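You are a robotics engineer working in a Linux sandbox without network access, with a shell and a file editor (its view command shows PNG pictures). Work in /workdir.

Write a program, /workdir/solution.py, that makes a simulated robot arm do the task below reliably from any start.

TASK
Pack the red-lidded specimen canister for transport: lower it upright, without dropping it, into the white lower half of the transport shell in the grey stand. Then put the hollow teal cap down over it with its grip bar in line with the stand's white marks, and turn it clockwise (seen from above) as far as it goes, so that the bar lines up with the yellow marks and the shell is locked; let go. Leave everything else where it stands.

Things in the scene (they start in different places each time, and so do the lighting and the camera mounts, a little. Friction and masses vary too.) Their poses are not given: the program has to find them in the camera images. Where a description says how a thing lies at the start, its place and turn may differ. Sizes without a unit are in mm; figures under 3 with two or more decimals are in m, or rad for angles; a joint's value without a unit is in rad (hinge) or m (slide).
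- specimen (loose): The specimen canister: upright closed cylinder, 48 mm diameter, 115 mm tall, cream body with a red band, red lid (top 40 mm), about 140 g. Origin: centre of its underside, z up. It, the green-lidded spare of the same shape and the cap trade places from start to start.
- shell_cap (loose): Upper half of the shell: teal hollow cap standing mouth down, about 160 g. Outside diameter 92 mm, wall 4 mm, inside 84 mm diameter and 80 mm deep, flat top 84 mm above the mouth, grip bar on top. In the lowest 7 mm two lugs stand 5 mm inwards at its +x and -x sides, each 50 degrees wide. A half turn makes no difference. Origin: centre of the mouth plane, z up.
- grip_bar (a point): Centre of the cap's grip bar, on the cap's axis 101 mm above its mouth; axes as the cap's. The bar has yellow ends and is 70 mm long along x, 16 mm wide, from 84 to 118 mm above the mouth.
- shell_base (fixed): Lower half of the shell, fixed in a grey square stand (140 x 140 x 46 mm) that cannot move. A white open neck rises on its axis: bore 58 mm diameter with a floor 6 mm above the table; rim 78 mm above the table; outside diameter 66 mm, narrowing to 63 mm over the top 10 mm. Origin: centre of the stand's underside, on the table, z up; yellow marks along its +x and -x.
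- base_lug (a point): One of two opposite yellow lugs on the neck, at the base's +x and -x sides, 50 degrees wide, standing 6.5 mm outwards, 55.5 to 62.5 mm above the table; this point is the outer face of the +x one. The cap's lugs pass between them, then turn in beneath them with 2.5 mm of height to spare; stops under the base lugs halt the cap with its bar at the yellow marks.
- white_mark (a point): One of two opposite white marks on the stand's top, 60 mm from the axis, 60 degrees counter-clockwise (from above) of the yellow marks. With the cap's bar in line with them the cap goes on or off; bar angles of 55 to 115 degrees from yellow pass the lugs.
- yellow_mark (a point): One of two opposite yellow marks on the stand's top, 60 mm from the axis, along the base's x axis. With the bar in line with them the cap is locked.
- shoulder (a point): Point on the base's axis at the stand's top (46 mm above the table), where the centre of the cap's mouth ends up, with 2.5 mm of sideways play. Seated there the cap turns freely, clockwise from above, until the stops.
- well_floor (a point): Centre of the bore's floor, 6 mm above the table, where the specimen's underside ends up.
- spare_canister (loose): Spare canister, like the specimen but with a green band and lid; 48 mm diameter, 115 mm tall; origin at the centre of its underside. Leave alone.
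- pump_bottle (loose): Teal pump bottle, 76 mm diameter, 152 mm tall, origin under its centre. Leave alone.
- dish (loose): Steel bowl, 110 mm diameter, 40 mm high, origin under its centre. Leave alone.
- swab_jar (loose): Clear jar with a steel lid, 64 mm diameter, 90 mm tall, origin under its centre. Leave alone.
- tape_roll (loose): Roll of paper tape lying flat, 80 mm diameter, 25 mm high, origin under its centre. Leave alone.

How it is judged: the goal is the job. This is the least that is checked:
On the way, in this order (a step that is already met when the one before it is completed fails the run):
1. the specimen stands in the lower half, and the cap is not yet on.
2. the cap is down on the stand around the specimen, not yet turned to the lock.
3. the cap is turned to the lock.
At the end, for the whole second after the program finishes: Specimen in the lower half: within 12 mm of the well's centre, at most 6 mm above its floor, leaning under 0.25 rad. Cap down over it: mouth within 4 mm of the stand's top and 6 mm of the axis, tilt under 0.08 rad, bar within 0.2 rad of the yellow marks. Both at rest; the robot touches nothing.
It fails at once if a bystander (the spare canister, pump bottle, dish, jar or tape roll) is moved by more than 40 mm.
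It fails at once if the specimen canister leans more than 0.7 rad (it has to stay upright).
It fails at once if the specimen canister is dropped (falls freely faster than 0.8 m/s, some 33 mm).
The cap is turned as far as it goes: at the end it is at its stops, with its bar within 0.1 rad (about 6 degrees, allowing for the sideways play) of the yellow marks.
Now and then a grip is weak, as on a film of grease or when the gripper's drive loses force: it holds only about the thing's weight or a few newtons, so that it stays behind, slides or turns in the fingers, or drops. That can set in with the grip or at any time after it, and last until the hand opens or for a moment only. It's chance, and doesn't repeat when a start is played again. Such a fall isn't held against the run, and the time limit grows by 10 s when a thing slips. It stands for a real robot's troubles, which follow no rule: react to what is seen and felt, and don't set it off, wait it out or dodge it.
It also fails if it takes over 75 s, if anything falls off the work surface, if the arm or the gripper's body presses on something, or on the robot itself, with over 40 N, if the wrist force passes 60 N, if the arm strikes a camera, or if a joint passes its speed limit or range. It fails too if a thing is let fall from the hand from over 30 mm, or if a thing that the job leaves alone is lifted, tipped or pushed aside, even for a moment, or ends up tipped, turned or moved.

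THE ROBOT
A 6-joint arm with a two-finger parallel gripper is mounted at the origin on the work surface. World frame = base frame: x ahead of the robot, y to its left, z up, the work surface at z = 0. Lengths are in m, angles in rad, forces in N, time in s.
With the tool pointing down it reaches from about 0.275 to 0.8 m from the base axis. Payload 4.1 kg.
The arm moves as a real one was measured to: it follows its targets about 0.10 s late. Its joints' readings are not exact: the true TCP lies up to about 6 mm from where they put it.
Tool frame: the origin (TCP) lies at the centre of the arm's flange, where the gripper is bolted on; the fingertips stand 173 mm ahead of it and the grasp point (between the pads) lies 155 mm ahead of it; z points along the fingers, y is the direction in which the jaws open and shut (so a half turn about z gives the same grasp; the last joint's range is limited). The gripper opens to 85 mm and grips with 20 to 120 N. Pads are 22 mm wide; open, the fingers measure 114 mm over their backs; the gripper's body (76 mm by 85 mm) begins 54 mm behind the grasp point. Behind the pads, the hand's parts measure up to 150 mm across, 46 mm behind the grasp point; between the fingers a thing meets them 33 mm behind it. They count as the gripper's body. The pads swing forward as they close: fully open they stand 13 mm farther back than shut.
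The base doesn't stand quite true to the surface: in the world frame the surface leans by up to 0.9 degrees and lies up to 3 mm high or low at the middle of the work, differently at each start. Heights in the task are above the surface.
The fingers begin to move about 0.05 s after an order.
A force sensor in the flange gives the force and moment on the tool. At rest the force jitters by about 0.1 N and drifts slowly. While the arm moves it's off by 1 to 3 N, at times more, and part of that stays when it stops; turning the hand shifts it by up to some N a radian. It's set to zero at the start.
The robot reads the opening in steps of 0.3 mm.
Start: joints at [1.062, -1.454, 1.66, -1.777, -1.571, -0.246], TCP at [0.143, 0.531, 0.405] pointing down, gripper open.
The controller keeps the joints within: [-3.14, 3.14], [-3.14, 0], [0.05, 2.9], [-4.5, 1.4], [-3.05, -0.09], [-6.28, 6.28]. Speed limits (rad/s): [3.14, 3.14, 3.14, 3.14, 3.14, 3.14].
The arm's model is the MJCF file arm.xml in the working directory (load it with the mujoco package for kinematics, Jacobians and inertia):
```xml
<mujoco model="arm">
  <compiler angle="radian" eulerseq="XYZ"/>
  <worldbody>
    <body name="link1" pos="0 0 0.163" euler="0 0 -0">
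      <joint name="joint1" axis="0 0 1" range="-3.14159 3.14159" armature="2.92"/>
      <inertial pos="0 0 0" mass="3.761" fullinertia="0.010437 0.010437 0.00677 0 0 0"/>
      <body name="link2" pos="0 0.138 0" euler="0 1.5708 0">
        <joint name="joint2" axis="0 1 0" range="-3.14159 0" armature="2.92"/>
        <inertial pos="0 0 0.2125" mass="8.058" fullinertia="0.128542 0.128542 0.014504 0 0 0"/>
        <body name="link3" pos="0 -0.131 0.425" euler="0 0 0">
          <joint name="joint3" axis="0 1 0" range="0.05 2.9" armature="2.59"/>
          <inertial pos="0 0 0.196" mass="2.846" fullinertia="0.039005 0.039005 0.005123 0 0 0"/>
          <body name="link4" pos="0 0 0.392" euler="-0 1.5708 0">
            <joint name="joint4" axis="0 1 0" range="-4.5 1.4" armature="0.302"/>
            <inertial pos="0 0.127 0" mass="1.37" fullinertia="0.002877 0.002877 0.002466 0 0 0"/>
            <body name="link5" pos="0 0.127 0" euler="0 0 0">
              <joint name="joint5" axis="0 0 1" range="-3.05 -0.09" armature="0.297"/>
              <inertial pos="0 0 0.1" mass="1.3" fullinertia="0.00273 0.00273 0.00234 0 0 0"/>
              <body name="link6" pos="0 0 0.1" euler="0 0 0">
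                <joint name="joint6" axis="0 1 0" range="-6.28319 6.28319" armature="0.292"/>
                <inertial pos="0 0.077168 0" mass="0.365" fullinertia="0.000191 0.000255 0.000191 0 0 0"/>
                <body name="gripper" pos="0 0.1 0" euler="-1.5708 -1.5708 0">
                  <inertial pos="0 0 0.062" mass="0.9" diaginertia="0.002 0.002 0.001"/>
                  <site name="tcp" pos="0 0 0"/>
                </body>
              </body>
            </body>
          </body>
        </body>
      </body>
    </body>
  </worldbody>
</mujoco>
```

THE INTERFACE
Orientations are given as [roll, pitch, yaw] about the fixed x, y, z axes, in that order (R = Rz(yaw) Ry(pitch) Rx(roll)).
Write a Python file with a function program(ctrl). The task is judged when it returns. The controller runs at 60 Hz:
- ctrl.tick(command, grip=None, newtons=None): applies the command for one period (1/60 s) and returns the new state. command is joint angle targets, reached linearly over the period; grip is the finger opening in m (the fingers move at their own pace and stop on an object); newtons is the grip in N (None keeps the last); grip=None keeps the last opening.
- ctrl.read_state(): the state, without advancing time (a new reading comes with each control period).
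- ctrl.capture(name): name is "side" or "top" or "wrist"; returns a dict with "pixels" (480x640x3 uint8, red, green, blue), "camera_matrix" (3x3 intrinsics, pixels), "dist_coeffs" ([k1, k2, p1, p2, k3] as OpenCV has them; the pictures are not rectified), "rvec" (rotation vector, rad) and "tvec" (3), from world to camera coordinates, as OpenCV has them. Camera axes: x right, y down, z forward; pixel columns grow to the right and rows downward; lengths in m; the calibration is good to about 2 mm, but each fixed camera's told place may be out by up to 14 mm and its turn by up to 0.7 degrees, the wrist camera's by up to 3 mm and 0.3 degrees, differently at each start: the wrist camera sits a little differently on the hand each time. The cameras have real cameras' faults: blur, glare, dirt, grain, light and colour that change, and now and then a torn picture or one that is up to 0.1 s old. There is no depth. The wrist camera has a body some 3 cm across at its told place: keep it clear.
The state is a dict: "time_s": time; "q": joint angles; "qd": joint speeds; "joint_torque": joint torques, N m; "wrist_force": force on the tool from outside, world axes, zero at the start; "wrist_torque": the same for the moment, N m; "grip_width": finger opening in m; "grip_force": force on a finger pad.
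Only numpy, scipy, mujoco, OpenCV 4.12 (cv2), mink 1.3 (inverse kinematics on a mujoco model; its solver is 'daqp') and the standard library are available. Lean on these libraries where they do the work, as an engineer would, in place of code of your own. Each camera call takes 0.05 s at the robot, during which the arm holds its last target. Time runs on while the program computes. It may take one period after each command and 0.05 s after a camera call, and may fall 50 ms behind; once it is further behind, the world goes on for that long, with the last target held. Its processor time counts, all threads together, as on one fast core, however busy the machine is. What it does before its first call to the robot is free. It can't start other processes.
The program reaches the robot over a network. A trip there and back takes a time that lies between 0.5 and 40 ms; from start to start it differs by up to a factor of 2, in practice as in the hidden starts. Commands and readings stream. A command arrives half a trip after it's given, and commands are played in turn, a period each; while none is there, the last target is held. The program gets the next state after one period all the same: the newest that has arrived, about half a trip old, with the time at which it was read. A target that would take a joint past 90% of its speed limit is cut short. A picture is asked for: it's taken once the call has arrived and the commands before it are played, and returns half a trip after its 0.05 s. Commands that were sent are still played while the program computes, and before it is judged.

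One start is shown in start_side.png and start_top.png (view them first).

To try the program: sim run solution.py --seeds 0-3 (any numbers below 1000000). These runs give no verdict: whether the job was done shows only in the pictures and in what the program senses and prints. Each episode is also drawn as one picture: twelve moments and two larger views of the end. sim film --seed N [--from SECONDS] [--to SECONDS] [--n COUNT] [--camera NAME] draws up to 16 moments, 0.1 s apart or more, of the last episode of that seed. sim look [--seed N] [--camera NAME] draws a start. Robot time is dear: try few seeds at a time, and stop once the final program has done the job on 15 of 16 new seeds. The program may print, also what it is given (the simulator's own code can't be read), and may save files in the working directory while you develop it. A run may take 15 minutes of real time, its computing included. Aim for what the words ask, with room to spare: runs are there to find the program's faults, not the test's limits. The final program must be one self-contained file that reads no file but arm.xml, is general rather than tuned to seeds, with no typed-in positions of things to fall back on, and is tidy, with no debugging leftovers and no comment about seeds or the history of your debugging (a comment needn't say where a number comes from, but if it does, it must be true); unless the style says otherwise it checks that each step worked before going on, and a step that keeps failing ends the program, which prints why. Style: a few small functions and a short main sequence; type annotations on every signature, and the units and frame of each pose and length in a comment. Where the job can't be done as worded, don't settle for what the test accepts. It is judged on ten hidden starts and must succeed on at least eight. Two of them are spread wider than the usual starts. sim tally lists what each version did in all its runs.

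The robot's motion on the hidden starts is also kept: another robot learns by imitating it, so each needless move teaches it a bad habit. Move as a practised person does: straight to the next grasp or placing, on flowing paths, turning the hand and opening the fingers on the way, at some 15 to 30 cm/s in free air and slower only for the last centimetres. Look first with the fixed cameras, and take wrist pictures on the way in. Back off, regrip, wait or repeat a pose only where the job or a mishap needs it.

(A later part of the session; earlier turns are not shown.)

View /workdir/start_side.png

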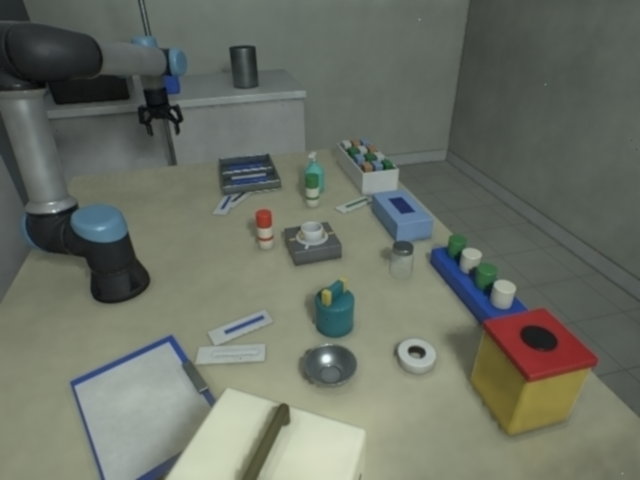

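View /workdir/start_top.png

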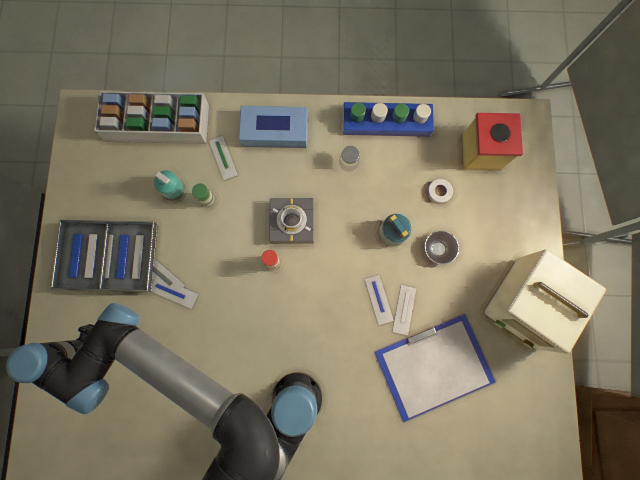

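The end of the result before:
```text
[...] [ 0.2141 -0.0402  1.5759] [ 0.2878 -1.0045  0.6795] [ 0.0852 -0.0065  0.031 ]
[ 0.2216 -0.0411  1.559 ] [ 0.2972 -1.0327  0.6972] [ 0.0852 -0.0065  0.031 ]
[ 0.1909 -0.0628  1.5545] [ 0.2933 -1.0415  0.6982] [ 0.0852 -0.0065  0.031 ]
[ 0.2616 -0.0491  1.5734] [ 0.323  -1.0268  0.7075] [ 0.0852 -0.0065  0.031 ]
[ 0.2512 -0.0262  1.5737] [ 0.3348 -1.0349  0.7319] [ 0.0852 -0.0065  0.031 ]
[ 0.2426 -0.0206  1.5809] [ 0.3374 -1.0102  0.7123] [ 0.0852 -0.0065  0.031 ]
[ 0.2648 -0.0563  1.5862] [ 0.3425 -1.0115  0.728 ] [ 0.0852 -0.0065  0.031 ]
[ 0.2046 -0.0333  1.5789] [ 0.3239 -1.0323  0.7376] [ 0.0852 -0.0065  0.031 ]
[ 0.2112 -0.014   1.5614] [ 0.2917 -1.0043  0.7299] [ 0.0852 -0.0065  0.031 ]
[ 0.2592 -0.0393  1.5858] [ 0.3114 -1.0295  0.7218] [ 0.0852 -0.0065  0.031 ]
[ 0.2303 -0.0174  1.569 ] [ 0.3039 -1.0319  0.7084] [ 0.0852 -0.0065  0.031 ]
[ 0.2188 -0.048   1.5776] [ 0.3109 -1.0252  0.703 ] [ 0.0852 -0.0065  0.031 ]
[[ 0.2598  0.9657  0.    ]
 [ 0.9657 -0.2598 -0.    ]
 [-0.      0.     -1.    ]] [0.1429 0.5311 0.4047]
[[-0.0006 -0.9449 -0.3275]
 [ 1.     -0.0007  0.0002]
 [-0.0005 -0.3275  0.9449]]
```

```bash
cd /workdir; cat > b.py <<'E'
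import pickle,glob,cv2,numpy as np
def rect(c,z,res=0.002):
    xs=np.arange(0.85,0.25,-res);ys=np.arange(0.55,-0.55,-res)
    X,Y=np.meshgrid(xs,ys,indexing='ij')
    P=np.stack([X,Y,np.full_like(X,z)],-1).reshape(-1,3)
    uv=cv2.projectPoints(P,np.array(c['rvec']),np.array(c['tvec']),np.array(c['camera_matrix']),np.array(c['dist_coeffs']))[0].reshape(*X.shape,2).astype('f4')
    return cv2.remap(c['pixels'],uv,None,cv2.INTER_CUBIC)[...,::-1]
ims=[rect(pickle.load(open(f,'rb'))['top'],0.08) for f in sorted(glob.glob('data/snap*'))]
cv2.imwrite('m.png',np.vstack([np.hstack(ims[i:i+4]) for i in range(0,16,4)]))
E
python b.py
```

View /workdir/m.png

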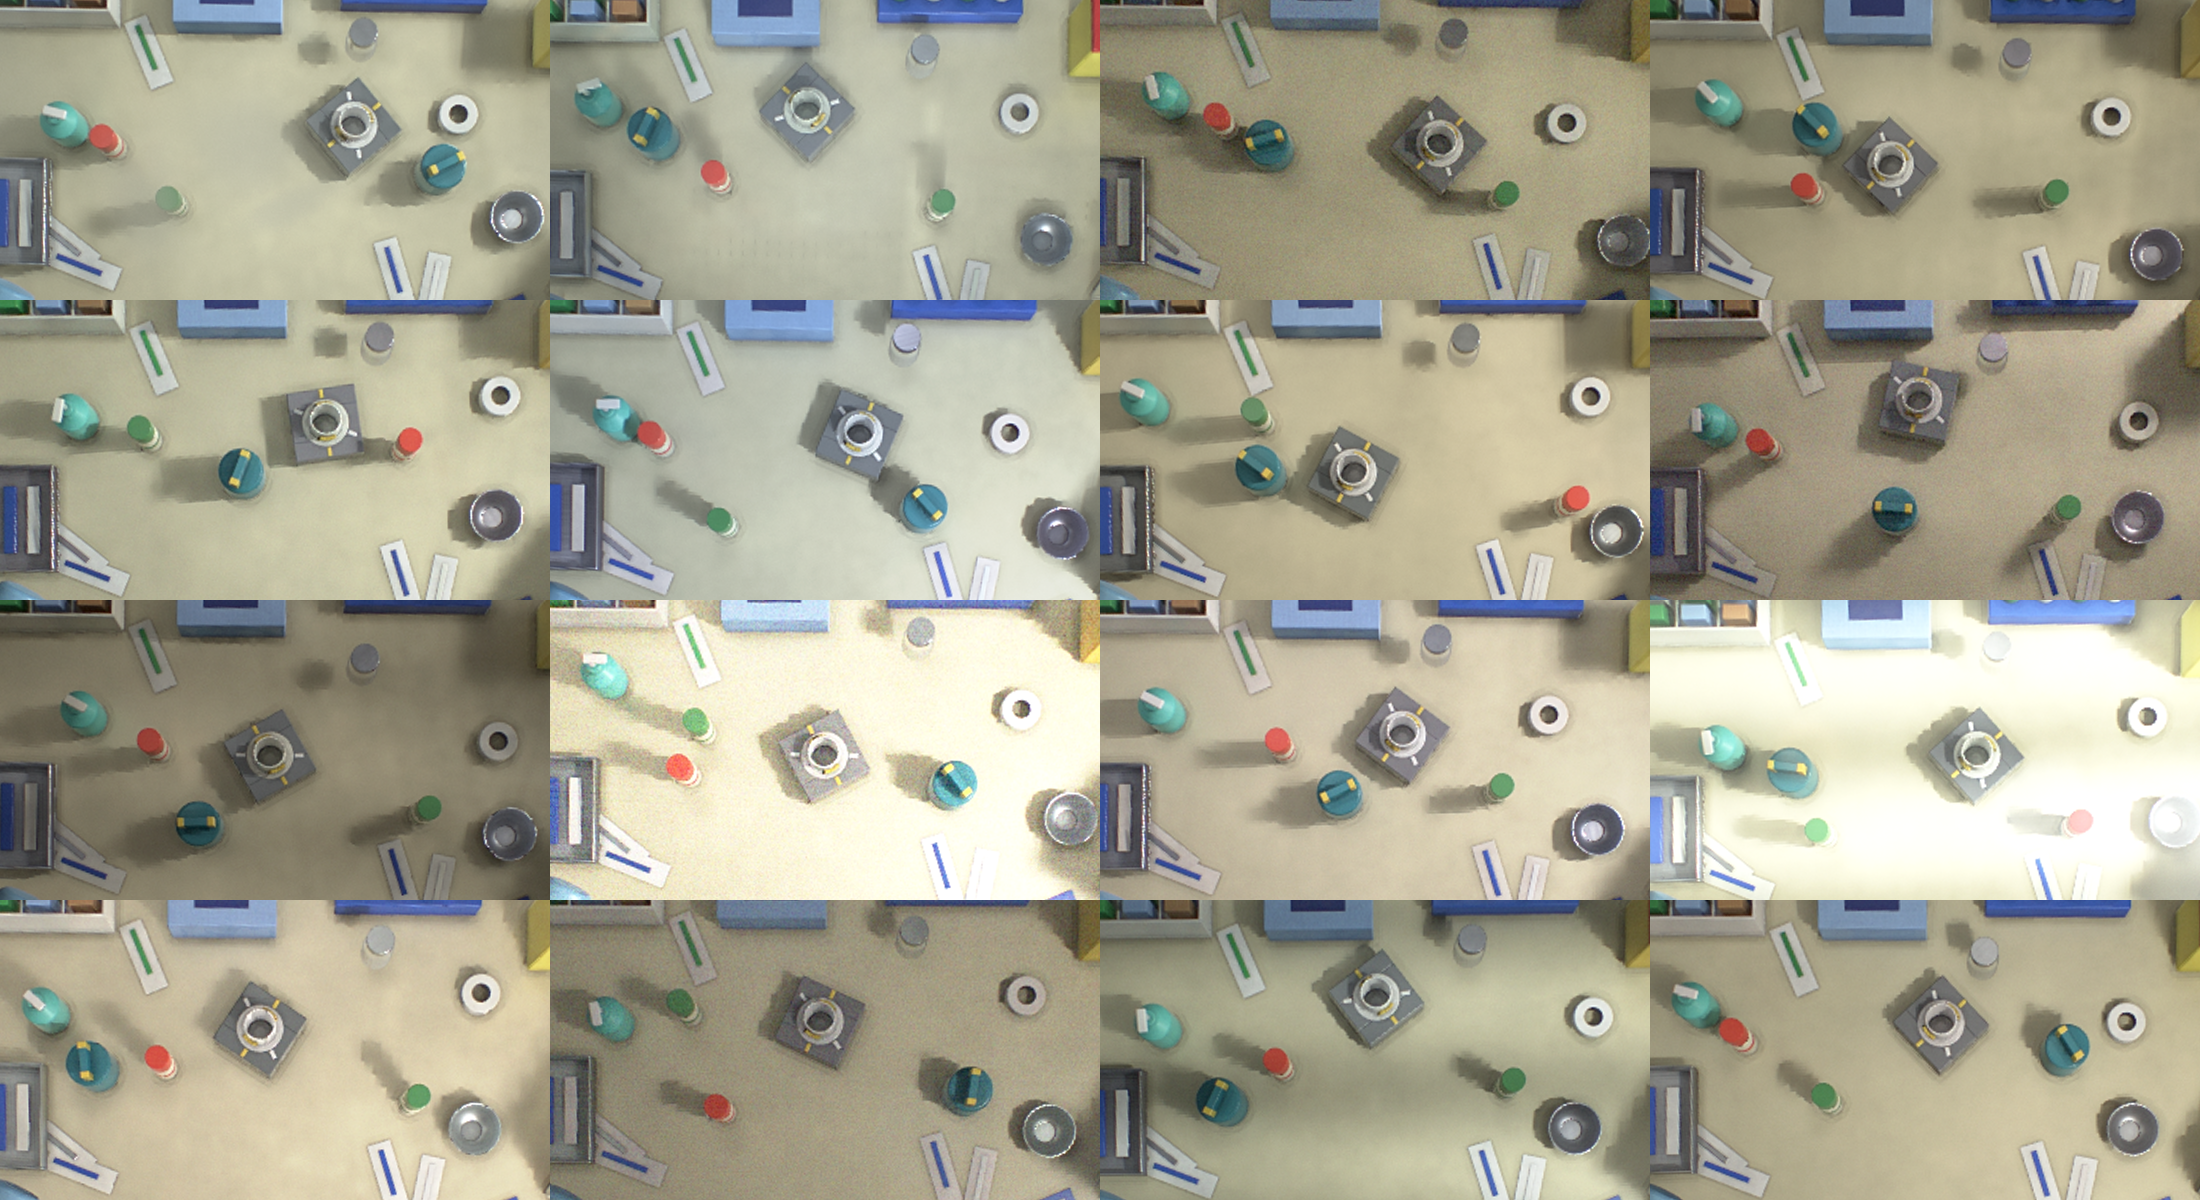

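```bash
cd /workdir; cat > coarse.py <<'E'
import cv2, numpy as np
class Picture:
    def __init__(self, shot):
        self.K=np.array(shot["camera_matrix"],float); self.dist=np.array(shot["dist_coeffs"],float)
        self.R=cv2.Rodrigues(np.array(shot["rvec"],float))[0]
        self.eye=-self.R.T@np.ravel(shot["tvec"])
        self.rgb=shot["pixels"].astype(np.float32)
        self.rgb=(self.rgb+8)/(np.median(self.rgb[120:360:6,160:480:6],axis=(0,1))+8)
    def project(self,P):
        c=(P-self.eye)@self.R.T
        xy=c[...,:2]/c[...,2:]
        r2=np.minimum((xy**2).sum(-1,keepdims=True),1.5)
        k1,k2,p1,p2,k3=self.dist
        x,y=xy[...,:1],xy[...,1:]
        xy=xy*(1+r2*(k1+r2*(k2+r2*k3)))+np.concatenate([2*p1*x*y+p2*(r2+2*x*x),p1*(r2+2*y*y)+2*p2*x*y],-1)
        return xy*np.diag(self.K)[:2]+self.K[:2,2]
    def colours(self,P):
        return cv2.remap(self.rgb,self.project(P).astype(np.float32),None,cv2.INTER_LINEAR,borderValue=(1,1,1))
CELL=0.003
def ring(img,a,b):
    n=int(b/CELL)+1
    r=np.hypot(*np.mgrid[-n:n+1,-n:n+1])*CELL
    k=((r>=a)&(r<=b)).astype('f4')
    return cv2.filter2D(img,-1,k/k.sum())
def tints(c):
    r,g,b=np.moveaxis(np.log(c),-1,0)
    return dict(red=r-np.maximum(g,b),green=g-np.maximum(r,b),teal=np.minimum(g,b)-r,yellow=np.minimum(r,g)-b,light=(r+g+b)/3)
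def survey(p):
    xy=np.moveaxis(np.mgrid[0.1:0.9:CELL,-0.7:0.7:CELL],0,-1)
    reach=np.abs(np.linalg.norm(xy,axis=-1)-0.54)<0.27
    def at(z): return tints(p.colours(np.dstack([xy,np.full(xy.shape[:2],z)])))
    lo,hi=at(0.046),at(0.105)
    def best(s):
        s=np.where(reach,s,-9);i=np.unravel_index(s.argmax(),s.shape)
        s2=np.where(np.linalg.norm(xy-xy[i],axis=-1)>0.07,s,-9).max()
        return xy[i],s[i],s2
    o={}
    o['spec']=best(ring(hi['red'],0,.022)-np.maximum(ring(hi['red'],.035,.05),0))
    o['spare']=best(ring(hi['green'],0,.022)-2*np.maximum(ring(hi['teal'],0,.03),0)-np.maximum(ring(hi['green'],.035,.05),0))
    teal=ring(np.maximum(hi['teal'],0),0,.044)
    o['cap']=best(np.sqrt(np.maximum(teal*ring(np.maximum(hi['yellow']-0.1,0)*(hi['red']<hi['yellow']),0.015,.036),0)))
    o['bottle']=best(np.where(np.linalg.norm(xy-o['cap'][0],axis=-1)>0.08,teal+ring(hi['green'],0,.04),-9))
    g=ring(lo['light'],.05,.068)
    o['stand']=best(np.minimum(ring(lo['light'],.032,.044)-g,ring(lo['light'],.095,.11)-g))
    return o
if __name__=='__main__':
    import pickle,glob,time
    ims=[]
    for f in sorted(glob.glob('data/snap*')):
        c=pickle.load(open(f,'rb'))['top'];t=time.time();p=Picture(c);o=survey(p);t=time.time()-t
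        print(' '.join(f"{k} {v[0][0]:.3f},{v[0][1]:.3f} {v[1]:.2f}/{v[2]:.2f}" for k,v in o.items()),round(t,3))
        im=c['pixels'][...,::-1].copy()
        for k,v in o.items():
            u=p.project(np.r_[v[0],.046 if k=='stand' else .105]).astype(int);cv2.circle(im,tuple(u),2,(255,0,255),-1);cv2.putText(im,k,tuple(u+[10,-10]),0,.4,(0,0,255))
        ims.append(im[120:330,100:520])
    cv2.imwrite('m.png',np.vstack([np.hstack(ims[i:i+4]) for i in range(0,16,4)]))
E
python coarse.py
```

View /workdir/m.png

```text
spec 0.571,0.338 0.63/0.03 spare 0.244,-0.595 0.06/0.01 cap 0.520,-0.337 0.10/0.02 bottle 0.592,0.410 0.28/0.05 stand 0.610,-0.160 0.24/0.18 0.48
spec 0.502,0.221 0.64/0.02 spare 0.229,-0.571 0.05/0.01 cap 0.592,0.350 0.13/0.03 bottle 0.631,0.443 0.32/0.12 stand 0.640,0.041 0.24/0.24 0.449
spec 0.613,0.314 0.72/0.03 spare 0.253,-0.583 0.05/0.01 cap 0.562,0.218 0.15/0.04 bottle 0.649,0.410 0.32/0.15 stand 0.172,0.695 0.26/0.23 0.439
spec 0.475,0.239 0.78/0.09 spare 0.226,-0.592 0.06/0.02 cap 0.598,0.221 0.13/0.02 bottle 0.637,0.404 0.32/0.15 stand 0.154,0.698 0.34/0.23 0.429
spec 0.565,-0.265 0.75/0.04 spare 0.241,-0.607 0.07/0.01 cap 0.508,0.068 0.12/0.03 bottle 0.610,0.386 0.33/0.17 stand 0.451,0.671 0.22/0.21 0.44
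spec 0.577,0.344 0.77/0.04 spare 0.229,-0.586 0.06/0.02 cap 0.436,-0.196 0.12/0.03 bottle 0.601,0.410 0.30/0.17 stand 0.169,0.698 0.32/0.24 0.442
spec 0.451,-0.397 0.68/0.04 spare 0.244,-0.598 0.08/0.02 cap 0.514,0.236 0.12/0.03 bottle 0.634,0.449 0.36/0.14 stand 0.511,0.047 0.27/0.27 0.435
spec 0.565,0.326 0.77/0.03 spare 0.232,-0.607 0.08/0.01 cap 0.430,0.062 0.14/0.03 bottle 0.595,0.407 0.32/0.15 stand 0.100,-0.307 0.20/0.17 0.438
spec 0.565,0.248 0.71/0.04 spare 0.241,-0.604 0.08/0.01 cap 0.400,0.155 0.14/0.03 bottle 0.616,0.374 0.32/0.15 stand 0.154,0.698 0.28/0.24 0.429
spec 0.514,0.290 0.67/0.04 spare 0.601,0.257 0.21/0.03 cap 0.484,-0.256 0.12/0.03 bottle 0.685,0.431 0.30/0.14 stand 0.172,0.698 0.26/0.20 0.437
spec 0.565,0.191 0.65/0.03 spare 0.235,-0.583 0.05/0.02 cap 0.463,0.071 0.14/0.02 bottle 0.622,0.416 0.33/0.15 stand 0.148,0.698 0.25/0.24 0.429
spec 0.403,-0.304 0.12/0.01 spare 0.385,0.215 0.12/0.03 cap 0.508,0.272 0.09/0.02 bottle 0.547,0.395 0.27/0.10 stand 0.550,-0.106 0.25/0.14 0.435
spec 0.529,0.233 0.79/0.03 spare 0.217,-0.571 0.03/0.02 cap 0.523,0.371 0.15/0.03 bottle 0.622,0.449 0.31/0.16 stand 0.601,0.032 0.37/0.23 0.437
spec 0.436,0.215 0.76/0.01 spare 0.571,0.353 0.02/0.01 cap 0.475,-0.289 0.12/0.03 bottle 0.604,0.416 0.31/0.16 stand 0.613,0.011 0.27/0.21 0.43
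spec 0.526,0.197 0.81/0.01 spare 0.550,0.362 0.02/0.02 cap 0.448,0.311 0.16/0.03 bottle 0.592,0.419 0.32/0.16 stand 0.442,0.635 0.26/0.18 0.444
spec 0.583,0.380 0.83/0.03 spare 0.223,-0.586 0.06/0.02 cap 0.556,-0.280 0.13/0.02 bottle 0.631,0.449 0.32/0.17 stand 0.610,-0.031 0.29/0.23 0.439
```

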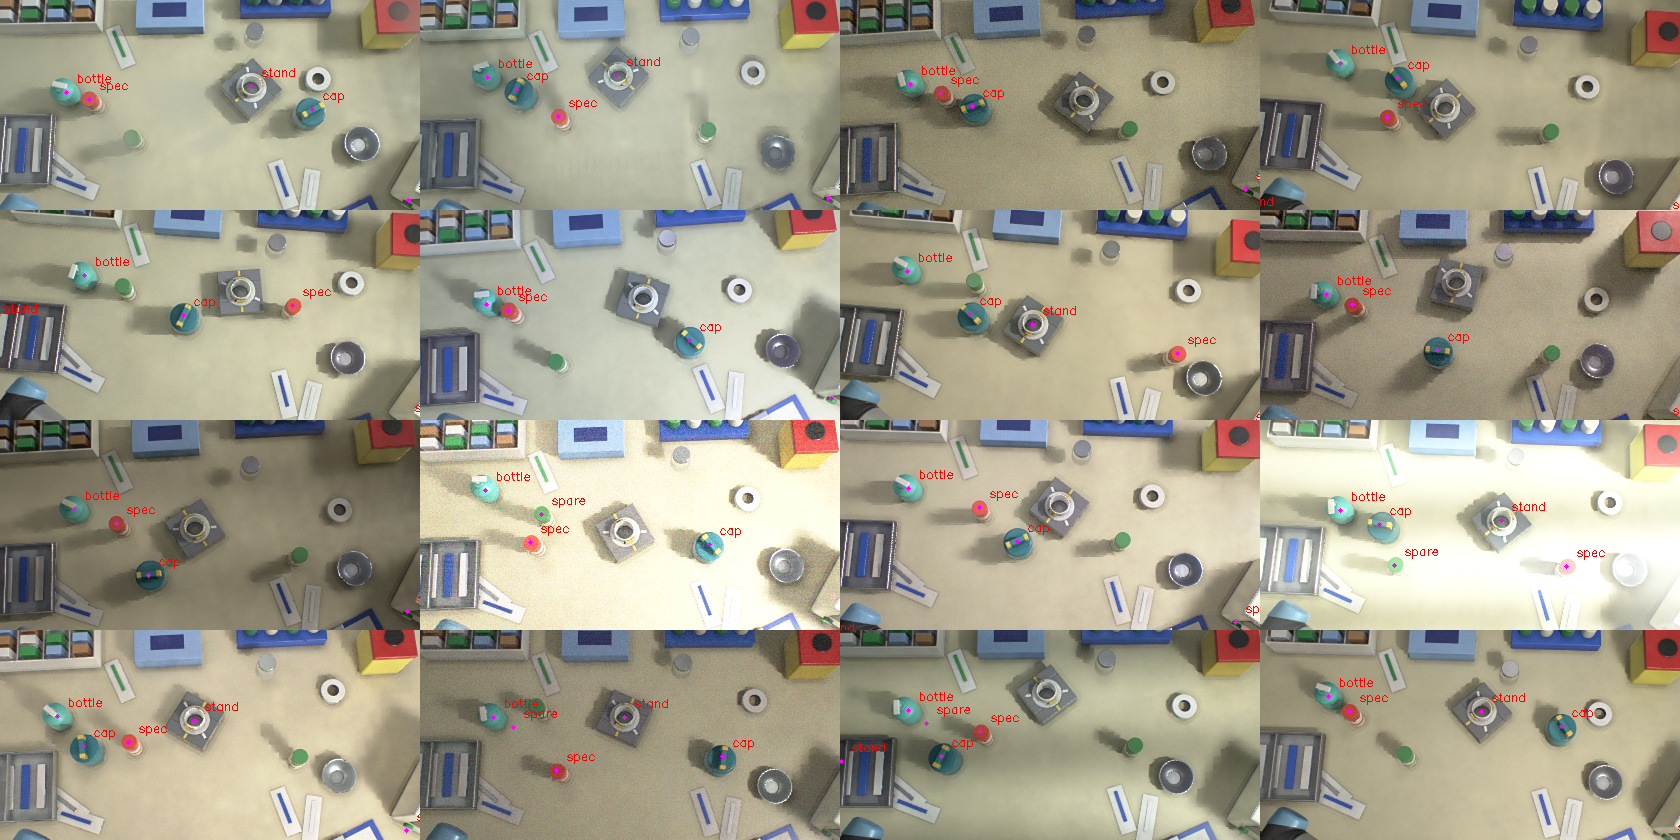

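```bash
cd /workdir; cat > coarse.py <<'E'
import cv2, numpy as np
cv2.setNumThreads(1)
CELL=0.003
class Picture:
    def __init__(self, shot):
        self.K=np.array(shot["camera_matrix"],float); self.dist=np.array(shot["dist_coeffs"],float)
        self.rvec=np.array(shot["rvec"],float);self.tvec=np.ravel(shot["tvec"]).astype(float)
        self.R=cv2.Rodrigues(self.rvec)[0]
        self.eye=-self.R.T@self.tvec
        self.pixels=shot["pixels"]
        self.white=(np.median(self.pixels[::12,::12],axis=(0,1))+8).astype('f4')
    def project(self,P):
        return cv2.projectPoints(P.reshape(-1,3),self.rvec,self.tvec,self.K,self.dist)[0].reshape(*P.shape[:-1],2)
    def sample(self,uv):
        c=cv2.remap(self.pixels,uv.astype('f4'),None,cv2.INTER_LINEAR,borderMode=cv2.BORDER_REPLICATE)
        r,g,b=cv2.split(np.log((c+np.float32(8))/self.white))
        return dict(red=r-np.maximum(g,b),green=g-np.maximum(r,b),teal=np.minimum(g,b)-r,yellow=np.minimum(r,g)-b,light=(r+g+b)/3)
    def plan(self,xy,z):
        H=np.c_[self.R[:,1]*CELL,self.R[:,0]*CELL,self.R@np.r_[xy[0,0],z]+self.tvec]
        return self.sample(cv2.initUndistortRectifyMap(self.K,self.dist,np.linalg.inv(H),np.eye(3),xy.shape[1::-1],cv2.CV_32FC2)[0])
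def ring(img,a,b):
    n=int(b/CELL)+1
    r=np.hypot(*np.mgrid[-n:n+1,-n:n+1])*CELL
    k=((r>=a)&(r<=b)).astype('f4')
    return cv2.filter2D(img,-1,k/k.sum())
def circle(r,a): return np.stack([r*np.cos(a),r*np.sin(a),0*a*r],-1)
def stand_score(light):
    x,y=np.mgrid[-30:31,-30:31]*CELL;r=np.hypot(x,y);out=[]
    for a in np.radians(range(0,90,15)):
        sq=np.maximum(abs(x*np.cos(a)+y*np.sin(a)),abs(y*np.cos(a)-x*np.sin(a)))<.07
        out.append(cv2.matchTemplate(light,(~sq|((r<.046)&(r>.026))).astype('f4'),cv2.TM_CCOEFF_NORMED))
    return np.pad(np.max(out,0),30)
def survey(p):
    xy=np.moveaxis(np.mgrid[0.15:0.9:CELL,-0.66:0.66:CELL],0,-1)
    reach=np.abs(np.linalg.norm(xy,axis=-1)-0.54)<0.27
    lo,hi=p.plan(xy,0.046),p.plan(xy,0.11)
    def best(s):
        s=np.where(reach,s,-9);i=np.unravel_index(s.argmax(),s.shape)
        s2=np.where(np.linalg.norm(xy-xy[i],axis=-1)>0.07,s,-9).max()
        return xy[i],s[i],s2
    o={}
    o['spec']=best(ring(hi['red'],0,.022)-np.maximum(ring(hi['red'],.035,.05),0))
    teal=ring(np.maximum(hi['teal'],0),0,.044)
    o['cap']=best(np.sqrt(np.maximum(teal*ring(np.maximum(hi['yellow']-0.1,0)*(hi['red']<hi['yellow']),0.015,.036),0)))
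    far=lambda k,d:np.linalg.norm(xy-o[k][0],axis=-1)>d
    o['bottle']=best(far('cap',.08)*(teal+ring(hi['green'],0,.04)))
    o['spare']=best(far('bottle',.055)*(ring(hi['green'],0,.022)-np.maximum(ring(hi['green'],.035,.05),0)))
    o['stand']=best(stand_score(lo['light']))
    a=np.radians(np.arange(360.));rr=np.linspace(.054,.066,4)[:,None]
    t=p.sample(p.project(circle(rr,a)+np.r_[o['stand'][0],.046]))
    s=(t['yellow'].mean(0)+np.roll((t['light']-t['yellow']).mean(0),-60)).reshape(2,180).sum(0)
    o['syaw']=a[s.argmax()]
    rr=np.linspace(.022,.033,4)[:,None]
    t=p.sample(p.project(circle(rr,a)+np.r_[o['cap'][0],.116]))
    o['cyaw']=np.angle((np.maximum(t['yellow'],0)*np.exp(2j*a)).sum())/2
    return o
if __name__=='__main__':
    import pickle,glob,time
    ims=[]
    for f in sorted(glob.glob('data/snap*')):
        c=pickle.load(open(f,'rb'))['top'];t=time.time();p=Picture(c);o=survey(p);t=time.time()-t
        sy,cy=o.pop('syaw'),o.pop('cyaw')
        print(' '.join(f"{k} {v[0][0]:.3f},{v[0][1]:.3f} {v[1]:.2f}/{v[2]:.2f}" for k,v in o.items()),round(t,3),np.degrees([sy,cy]).round())
        im=c['pixels'][...,::-1].copy()
        for k,v in o.items():
            u=p.project(np.r_[v[0],.046 if k=='stand' else .105]).astype(int);cv2.circle(im,tuple(u),2,(255,0,255),-1);cv2.putText(im,k,tuple(u+[10,-10]),0,.4,(0,0,255))
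        for k,a,z in(('stand',sy,.046),('cap',cy,.116)):
            for r in(-.085,.085): cv2.circle(im,tuple(p.project(np.r_[o[k][0]+r*np.array([np.cos(a),np.sin(a)]),z]).astype(int)),2,(255,0,0),-1)
        ims.append(im[120:330,100:520])
    cv2.imwrite('m.png',np.vstack([np.hstack(ims[i:i+4]) for i in range(0,16,4)]))
E
python coarse.py
```

View /workdir/m.png

```text
spec 0.570,0.339 0.67/0.02 cap 0.519,-0.336 0.11/0.02 bottle 0.594,0.411 0.32/0.06 spare 0.447,0.204 0.10/0.07 stand 0.612,-0.159 0.45/0.39 0.289 [129. -63.]
spec 0.501,0.219 0.66/0.03 cap 0.591,0.348 0.13/0.02 bottle 0.630,0.441 0.32/0.11 spare 0.444,-0.231 0.18/0.05 stand 0.642,0.039 0.63/0.35 0.286 [ 46. -26.]
spec 0.612,0.312 0.74/0.04 cap 0.561,0.216 0.16/0.03 bottle 0.648,0.408 0.34/0.15 spare 0.459,-0.258 0.28/0.06 stand 0.573,-0.132 0.39/0.38 0.239 [138. -74.]
spec 0.474,0.237 0.77/0.05 cap 0.597,0.222 0.13/0.02 bottle 0.636,0.402 0.33/0.14 spare 0.462,-0.258 0.26/0.04 stand 0.528,0.072 0.42/0.33 0.23 [136.  48.]
spec 0.564,-0.264 0.76/0.04 cap 0.507,0.066 0.13/0.02 bottle 0.609,0.384 0.34/0.16 spare 0.585,0.264 0.23/0.05 stand 0.600,-0.048 0.42/0.34 0.229 [ 74. -22.]
spec 0.576,0.342 0.80/0.05 cap 0.435,-0.195 0.13/0.02 bottle 0.600,0.408 0.31/0.14 spare 0.408,0.207 0.29/0.05 stand 0.591,-0.069 0.48/0.46 0.231 [157.  40.]
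spec 0.450,-0.396 0.70/0.05 cap 0.513,0.234 0.13/0.03 bottle 0.633,0.447 0.36/0.12 spare 0.615,0.234 0.19/0.06 stand 0.516,0.048 0.45/0.38 0.233 [152.  53.]
spec 0.564,0.327 0.78/0.03 cap 0.429,0.063 0.13/0.03 bottle 0.594,0.408 0.31/0.14 spare 0.432,-0.282 0.24/0.08 stand 0.618,0.057 0.38/0.36 0.23 [30. 86.]
spec 0.564,0.246 0.72/0.03 cap 0.399,0.156 0.15/0.03 bottle 0.615,0.375 0.33/0.14 spare 0.432,-0.303 0.25/0.08 stand 0.549,0.012 0.42/0.36 0.228 [ 29. -89.]
spec 0.513,0.288 0.67/0.04 cap 0.483,-0.255 0.12/0.02 bottle 0.684,0.432 0.29/0.14 spare 0.603,0.255 0.28/0.03 stand 0.408,-0.570 0.46/0.39 0.228 [156.  37.]
spec 0.564,0.192 0.68/0.04 cap 0.462,0.072 0.14/0.02 bottle 0.621,0.414 0.34/0.14 spare 0.474,-0.249 0.25/0.05 stand 0.591,-0.054 0.37/0.35 0.224 [143. -65.]
spec 0.405,-0.303 0.10/0.02 cap 0.507,0.270 0.08/0.02 bottle 0.546,0.393 0.26/0.09 spare 0.387,0.213 0.19/0.02 stand 0.552,-0.105 0.49/0.45 0.23 [132.  86.]
spec 0.528,0.231 0.81/0.04 cap 0.522,0.369 0.15/0.03 bottle 0.621,0.447 0.31/0.13 spare 0.453,-0.279 0.28/0.06 stand 0.603,0.033 0.69/0.43 0.229 [147.   3.]
spec 0.435,0.213 0.77/0.05 cap 0.474,-0.288 0.12/0.02 bottle 0.603,0.414 0.30/0.14 spare 0.639,0.285 0.26/0.03 stand 0.615,0.012 0.53/0.47 0.225 [155. -10.]
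spec 0.525,0.195 0.81/0.05 cap 0.447,0.309 0.17/0.02 bottle 0.591,0.420 0.33/0.13 spare 0.486,-0.270 0.30/0.06 stand 0.411,-0.570 0.35/0.35 0.227 [143. -27.]
spec 0.582,0.378 0.84/0.04 cap 0.555,-0.279 0.14/0.02 bottle 0.630,0.447 0.35/0.17 spare 0.456,0.198 0.32/0.07 stand 0.612,-0.030 0.53/0.34 0.232 [133.  33.]
```

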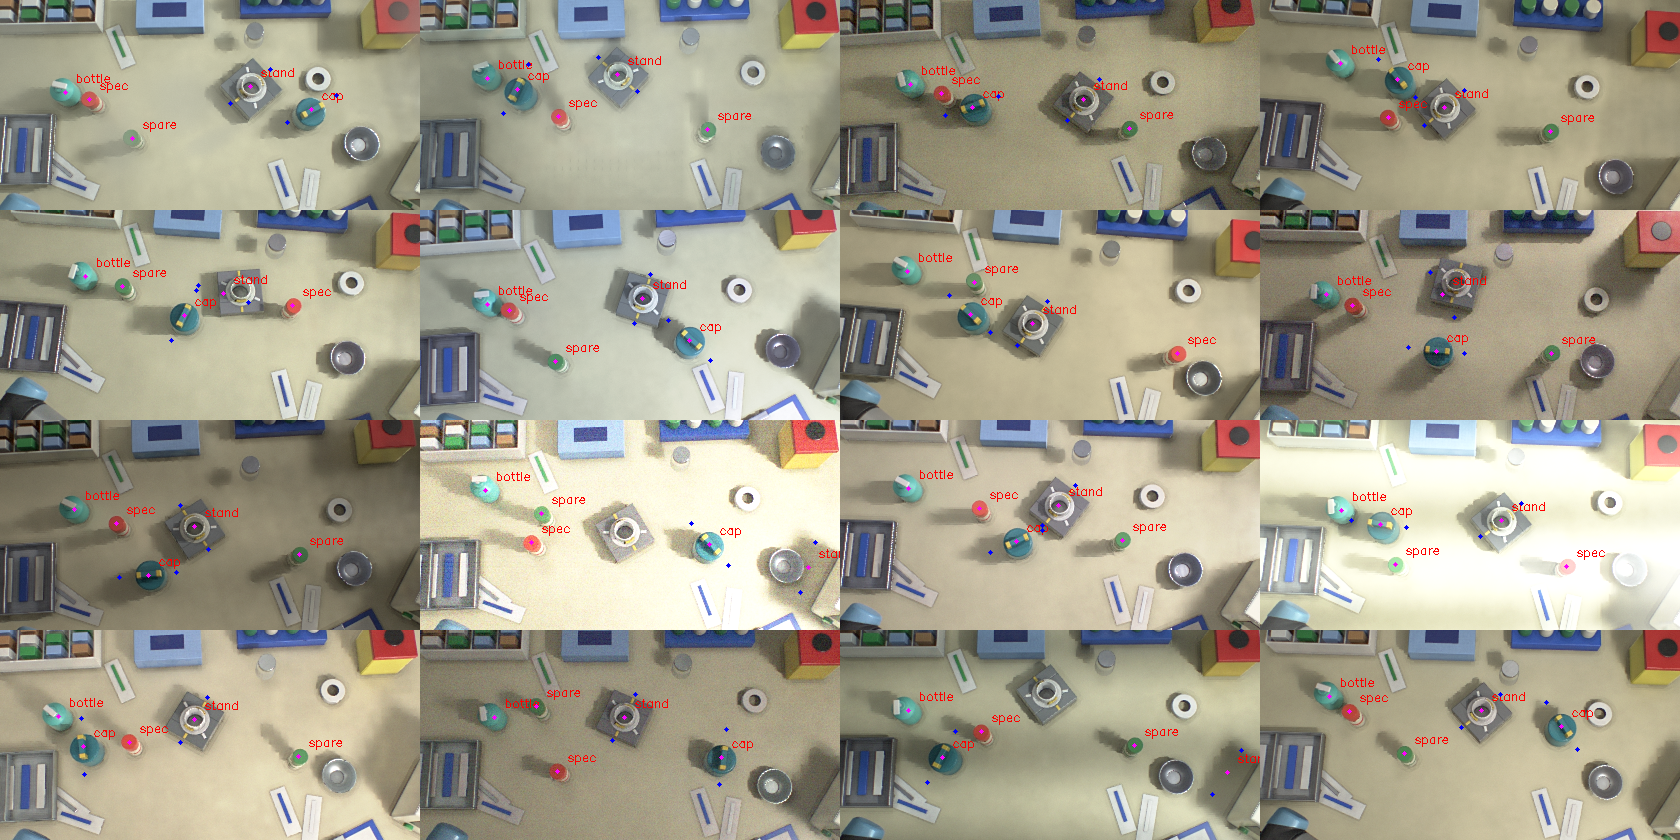

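```bash
cd /workdir; cat > arm_part.py <<'E'
import mink, mujoco, pickle, time
DT=1/60
class Arm:
    def __init__(self,ctrl):
        self.ctrl=ctrl
        self.model=mujoco.MjModel.from_xml_path("arm.xml")
        self.ik=mink.Configuration(self.model); self.fk=mink.Configuration(self.model)
        self.task=mink.FrameTask("tcp","site",1.0,1.0)
        self.state=ctrl.read_state(); self.ik.update(np.array(self.state["q"]))
        self.goal=self.pose(); self.moves=[]; self.t=0; self.log=[];self.g=(0.085,40)
    def pose(self):
        self.fk.update(np.array(self.state["q"]))
        T=self.fk.get_transform_frame_to_world("tcp","site").as_matrix()
        return np.r_[T[:3,3]+0.155*T[:3,2],np.arctan2(T[1,0],T[0,0])]
    def target(self):
        p=self.goal.copy()
        for d,t0,T in self.moves:
            s=np.clip((self.t-t0)/T,0,1);p-=d*(1-s*s*(3-2*s))
        return p
    def go(self,p,T,delay=0):
        p=np.array(p,float);self.moves.append((p-self.goal,self.t+delay,T));self.goal=p
    def tick(self):
        self.t+=DT;p=self.target()
        R=mink.SO3.from_rpy_radians(np.pi,0,p[3])
        self.task.set_target(mink.SE3.from_rotation_and_translation(R,p[:3]+[0,0,.155]))
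        for _ in range(2): self.ik.integrate_inplace(mink.solve_ik(self.ik,[self.task],1.0,"daqp",1e-6,limits=[]),1.0)
        self.state=self.ctrl.tick(self.ik.q,*self.g)
        self.log.append((self.state,p,self.pose()))
    def run(self,T):
        for _ in range(round(T/DT)): self.tick()
E
cat > ex_main.py <<'E'
def program(ctrl):
    a=Arm(ctrl);o=survey(Picture(ctrl.capture('top')));shots=[]
    def snap(n):
        c=ctrl.capture('wrist');shots.append((n,c,len(a.log),ctrl.read_state()))
    print(o,a.goal)
    y0=a.goal[3]
    a.go([*o['spec'][0],.19,y0],2.0);a.run(1.2);snap('spec');a.run(.5);snap('spec');a.run(.7);snap('spec')
    a.go([*o['cap'][0],.19,y0+.5],1.0);a.run(1.4);snap('cap')
    a.go([*o['stand'][0],.23,o['syaw']+np.pi/3],1.8);a.run(1);snap('stand');a.run(1.2);snap('stand')
    a.go(a.goal-[0,0,.05,0],.6);a.run(.9);snap('stand')
    a.go(a.goal-[0,0,.07,0],.6);a.run(.9);snap('stand');a.g=(0,40);a.run(1);snap('stand')
    pickle.dump((o,shots,a.log),open(f'data/ex_{time.time_ns()}.pkl','wb'))
E
(sed '/^if __name__/,$d' coarse.py; cat arm_part.py ex_main.py) > ex.py; sim run ex.py --seeds 1; python -c "
import pickle,glob,cv2,numpy as np
o,s,l=pickle.load(open(sorted(glob.glob('data/ex*'))[-1],'rb'))
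im=[x[1]['pixels'][...,::-1] for x in s]
cv2.imwrite('m.png',np.vstack([np.hstack(im[i:i+3]) for i in (0,3,6)]))
np.set_printoptions(precision=4,suppress=True,linewidth=200)
for i in list(range(0,64,8))+list(range(66,84))+list(range(90,150,6)): print(i,l[i][0]['time_s'],l[i][1],l[i][2],l[i][0]['wrist_force'])
for x in l[-62::4]: print(x[0]['time_s'],x[0]['grip_width'],x[0]['grip_force'],x[0]['wrist_force'],x[0]['wrist_torque'])
"
```

View /workdir/m.png

```text
seed 1: ran (10.81 s, 0.1 s of it while the program computed)
  peaks (forces smoothed over 0.04 s; joint_speed as a share of its limit): {'wrist_N': 3.14, 'joint_speed': 0.23}
  printed:
    {'spec': (array([0.501, 0.219]), np.float32(0.6619671), np.float32(0.029396571)), 'cap': (array([0.591, 0.348]), np.float32(0.13268365), np.float32(0.024016535)), 'bottle': (array([0.63 , 0.441]), np.float32(0.31894952), np.float32(0.106817484)), 'spare': (array([ 0.444, -0.231]), np.float32(0.17694792), np.float32(0.050740868)), 'stand': (array([0.642, 0.039]), np.float32(0.6277816), np.float32(0.3491997)), 'syaw': np.float64(0.8028514559173916), 'cyaw': np.float64(-0.4592884481214649)} [0.14286509 0.53110627 0.24970654 1.30800367]
seed 1 drawn, picture: /workdir/pics/film_17_1.png
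1 run
0 0.175 [0.1429 0.531  0.2497 1.308 ] [0.1429 0.5311 0.2497 1.308 ] [ 0.0447 -0.087  -0.1999]
8 0.3083 [0.1486 0.5261 0.2487 1.308 ] [0.1439 0.5302 0.2495 1.3082] [-0.5428  1.1341  0.3573]
16 0.4417 [0.1624 0.5141 0.2465 1.308 ] [0.1514 0.5237 0.2483 1.3084] [-1.1516  0.6062 -0.1301]
24 0.575 [0.183  0.4961 0.243  1.308 ] [0.1666 0.5105 0.2457 1.3084] [0.1222 1.9631 1.5654]
32 0.7083 [0.2092 0.4733 0.2386 1.308 ] [0.1885 0.4915 0.2421 1.3084] [-0.6032  0.8239 -1.6367]
40 0.8417 [0.2397 0.4467 0.2336 1.308 ] [0.2156 0.468  0.2376 1.3083] [-1.0601  0.7795  0.5522]
48 0.975 [0.2732 0.4175 0.228  1.308 ] [0.2468 0.4409 0.2325 1.3083] [ 0.7754  0.1654 -0.432 ]
56 1.1083 [0.3085 0.3867 0.2221 1.308 ] [0.2807 0.4115 0.2268 1.3082] [-1.6085  0.9848 -0.7164]
66 1.275 [0.3531 0.3479 0.2147 1.308 ] [0.325  0.3729 0.2194 1.3081] [0.1875 1.5596 1.1382]
67 1.2917 [0.3575 0.344  0.2139 1.308 ] [0.3295 0.369  0.2187 1.3081] [-0.4452  0.1623  1.7506]
68 1.3083 [0.3619 0.3402 0.2132 1.308 ] [0.3339 0.3652 0.2179 1.308 ] [-0.9866  1.0235  1.9459]
69 1.325 [0.3663 0.3364 0.2125 1.308 ] [0.3384 0.3613 0.2172 1.308 ] [0.3265 0.7333 0.8913]
70 1.3417 [0.3706 0.3326 0.2117 1.308 ] [0.3428 0.3574 0.2165 1.308 ] [0.7885 0.4056 1.2165]
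71 1.3583 [0.3749 0.3289 0.211  1.308 ] [0.3473 0.3536 0.2157 1.308 ] [0.7057 0.4347 0.6557]
72 1.4333 [0.3792 0.3251 0.2103 1.308 ] [0.3654 0.3375 0.2126 1.3074] [ 5.6609 -0.8264 -2.2688]
73 1.45 [0.3835 0.3214 0.2096 1.308 ] [0.3681 0.3352 0.2121 1.307 ] [ 4.0638 -1.1859 -1.1783]
74 1.4667 [0.3877 0.3178 0.2089 1.308 ] [0.3702 0.3332 0.2117 1.3067] [ 0.1672  1.2805 -1.2566]
75 1.4833 [0.3919 0.3141 0.2082 1.308 ] [0.3724 0.3313 0.2114 1.3068] [-0.9334  1.8245  0.7748]
76 1.5 [0.396  0.3105 0.2075 1.308 ] [0.3748 0.3292 0.211  1.3071] [-2.007   1.5425 -0.0415]
77 1.5167 [0.4001 0.3069 0.2068 1.308 ] [0.3776 0.3268 0.2106 1.3075] [-1.7366  0.9275  0.757 ]
78 1.5333 [0.4041 0.3034 0.2061 1.308 ] [0.3807 0.3241 0.2101 1.3079] [-2.1662  2.2292  0.6535]
79 1.55 [0.4082 0.2999 0.2055 1.308 ] [0.384  0.3212 0.2096 1.3081] [-1.2906  2.0336  0.4726]
80 1.5667 [0.4121 0.2965 0.2048 1.308 ] [0.3876 0.3181 0.209  1.3083] [-1.2626  1.7885 -0.4709]
81 1.5833 [0.416  0.2931 0.2042 1.308 ] [0.3913 0.3149 0.2084 1.3084] [-1.2514  2.2374 -1.2158]
82 1.6 [0.4199 0.2897 0.2035 1.308 ] [0.3951 0.3116 0.2078 1.3084] [-1.5553  2.7983 -1.5702]
83 1.6167 [0.4236 0.2864 0.2029 1.308 ] [0.399  0.3083 0.2071 1.3084] [-1.6636  2.6637 -1.439 ]
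90 1.7333 [0.4484 0.2649 0.1988 1.308 ] [0.4259 0.2849 0.2026 1.308 ] [-0.2566  0.8717 -0.7944]
96 1.8333 [0.4666 0.249  0.1957 1.308 ] [0.4469 0.2665 0.1991 1.3078] [0.1816 0.6938 2.0123]
102 2.0 [0.4815 0.236  0.1933 1.308 ] [0.4744 0.2422 0.1943 1.3073] [ 1.7488 -1.1135 -0.6751]
108 2.1 [0.4925 0.2264 0.1914 1.308 ] [0.4821 0.2355 0.1931 1.3078] [-0.6709  1.0527  0.0206]
114 2.2 [0.4992 0.2206 0.1903 1.308 ] [0.4916 0.2272 0.1916 1.3079] [ 0.9442  0.7511 -1.1378]
120 2.3 [0.501 0.219 0.19  1.308] [0.4983 0.2214 0.1905 1.3077] [1.0967 0.3928 0.0378]
126 2.4 [0.501 0.219 0.19  1.308] [0.5006 0.2193 0.19   1.3076] [-0.0539  0.1842  0.2843]
132 2.5 [0.501 0.219 0.19  1.308] [0.501  0.219  0.19   1.3078] [-0.2118  0.6396 -0.057 ]
138 2.6 [0.501 0.219 0.19  1.308] [0.501 0.219 0.19  1.308] [-0.3182  0.5554 -0.3687]
144 2.7583 [0.5011 0.2191 0.19   1.3084] [0.501 0.219 0.19  1.308] [-0.3955  0.5722 -0.0315]
8.375 0.08488200000000001 0.0 [1.8249 2.7217 0.5328] [ 0.0136 -0.0045 -0.0353]
8.5 0.08488200000000001 0.0 [2.3062 2.737  0.5282] [ 0.0017 -0.0135 -0.0426]
8.5667 0.07839600000000001 0.0 [1.7834 2.6557 0.3669] [ 0.0043 -0.0126 -0.0353]
8.6333 0.069372 0.0 [1.8161 2.7039 0.5764] [ 0.004  -0.0121 -0.0334]
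8.7 0.059784000000000004 0.0 [1.8417 2.7831 0.4875] [-0.0008 -0.0103 -0.0374]
8.7667 0.04991400000000001 0.0 [2.1095 2.4808 0.5762] [ 0.0078 -0.0176 -0.033 ]
8.8333 0.03948 0.0 [1.832  2.7697 0.6568] [ 0.0131 -0.0125 -0.0339]
8.9 0.029046000000000002 0.0 [2.0559 2.7958 0.7095] [ 0.0099 -0.0039 -0.0422]
8.9667 0.018330000000000003 0.0 [2.0502 2.66   0.5763] [ 0.0078 -0.0205 -0.0275]
9.0333 0.007896 0.0 [2.2097 2.4854 0.4169] [ 0.006  -0.0116 -0.0327]
9.1 0.000282 0.0 [1.7932 2.8087 0.4361] [ 0.0082 -0.0129 -0.039 ]
9.1667 0.0 0.0 [1.7501 2.5194 0.3981] [ 0.0064 -0.0132 -0.0353]
9.2333 0.0 0.0 [1.9339 2.8788 0.523 ] [ 0.0116 -0.0135 -0.0318]
9.3 0.0 0.0 [2.0278 2.7112 0.5889] [-0.0008 -0.0062 -0.0289]
9.3667 0.0 0.0 [2.1384 2.6493 0.5612] [ 0.0068 -0.0174 -0.0409]
9.4333 0.0 0.0 [2.1295 2.8012 0.4128] [-0.0049 -0.0023 -0.0401]
```

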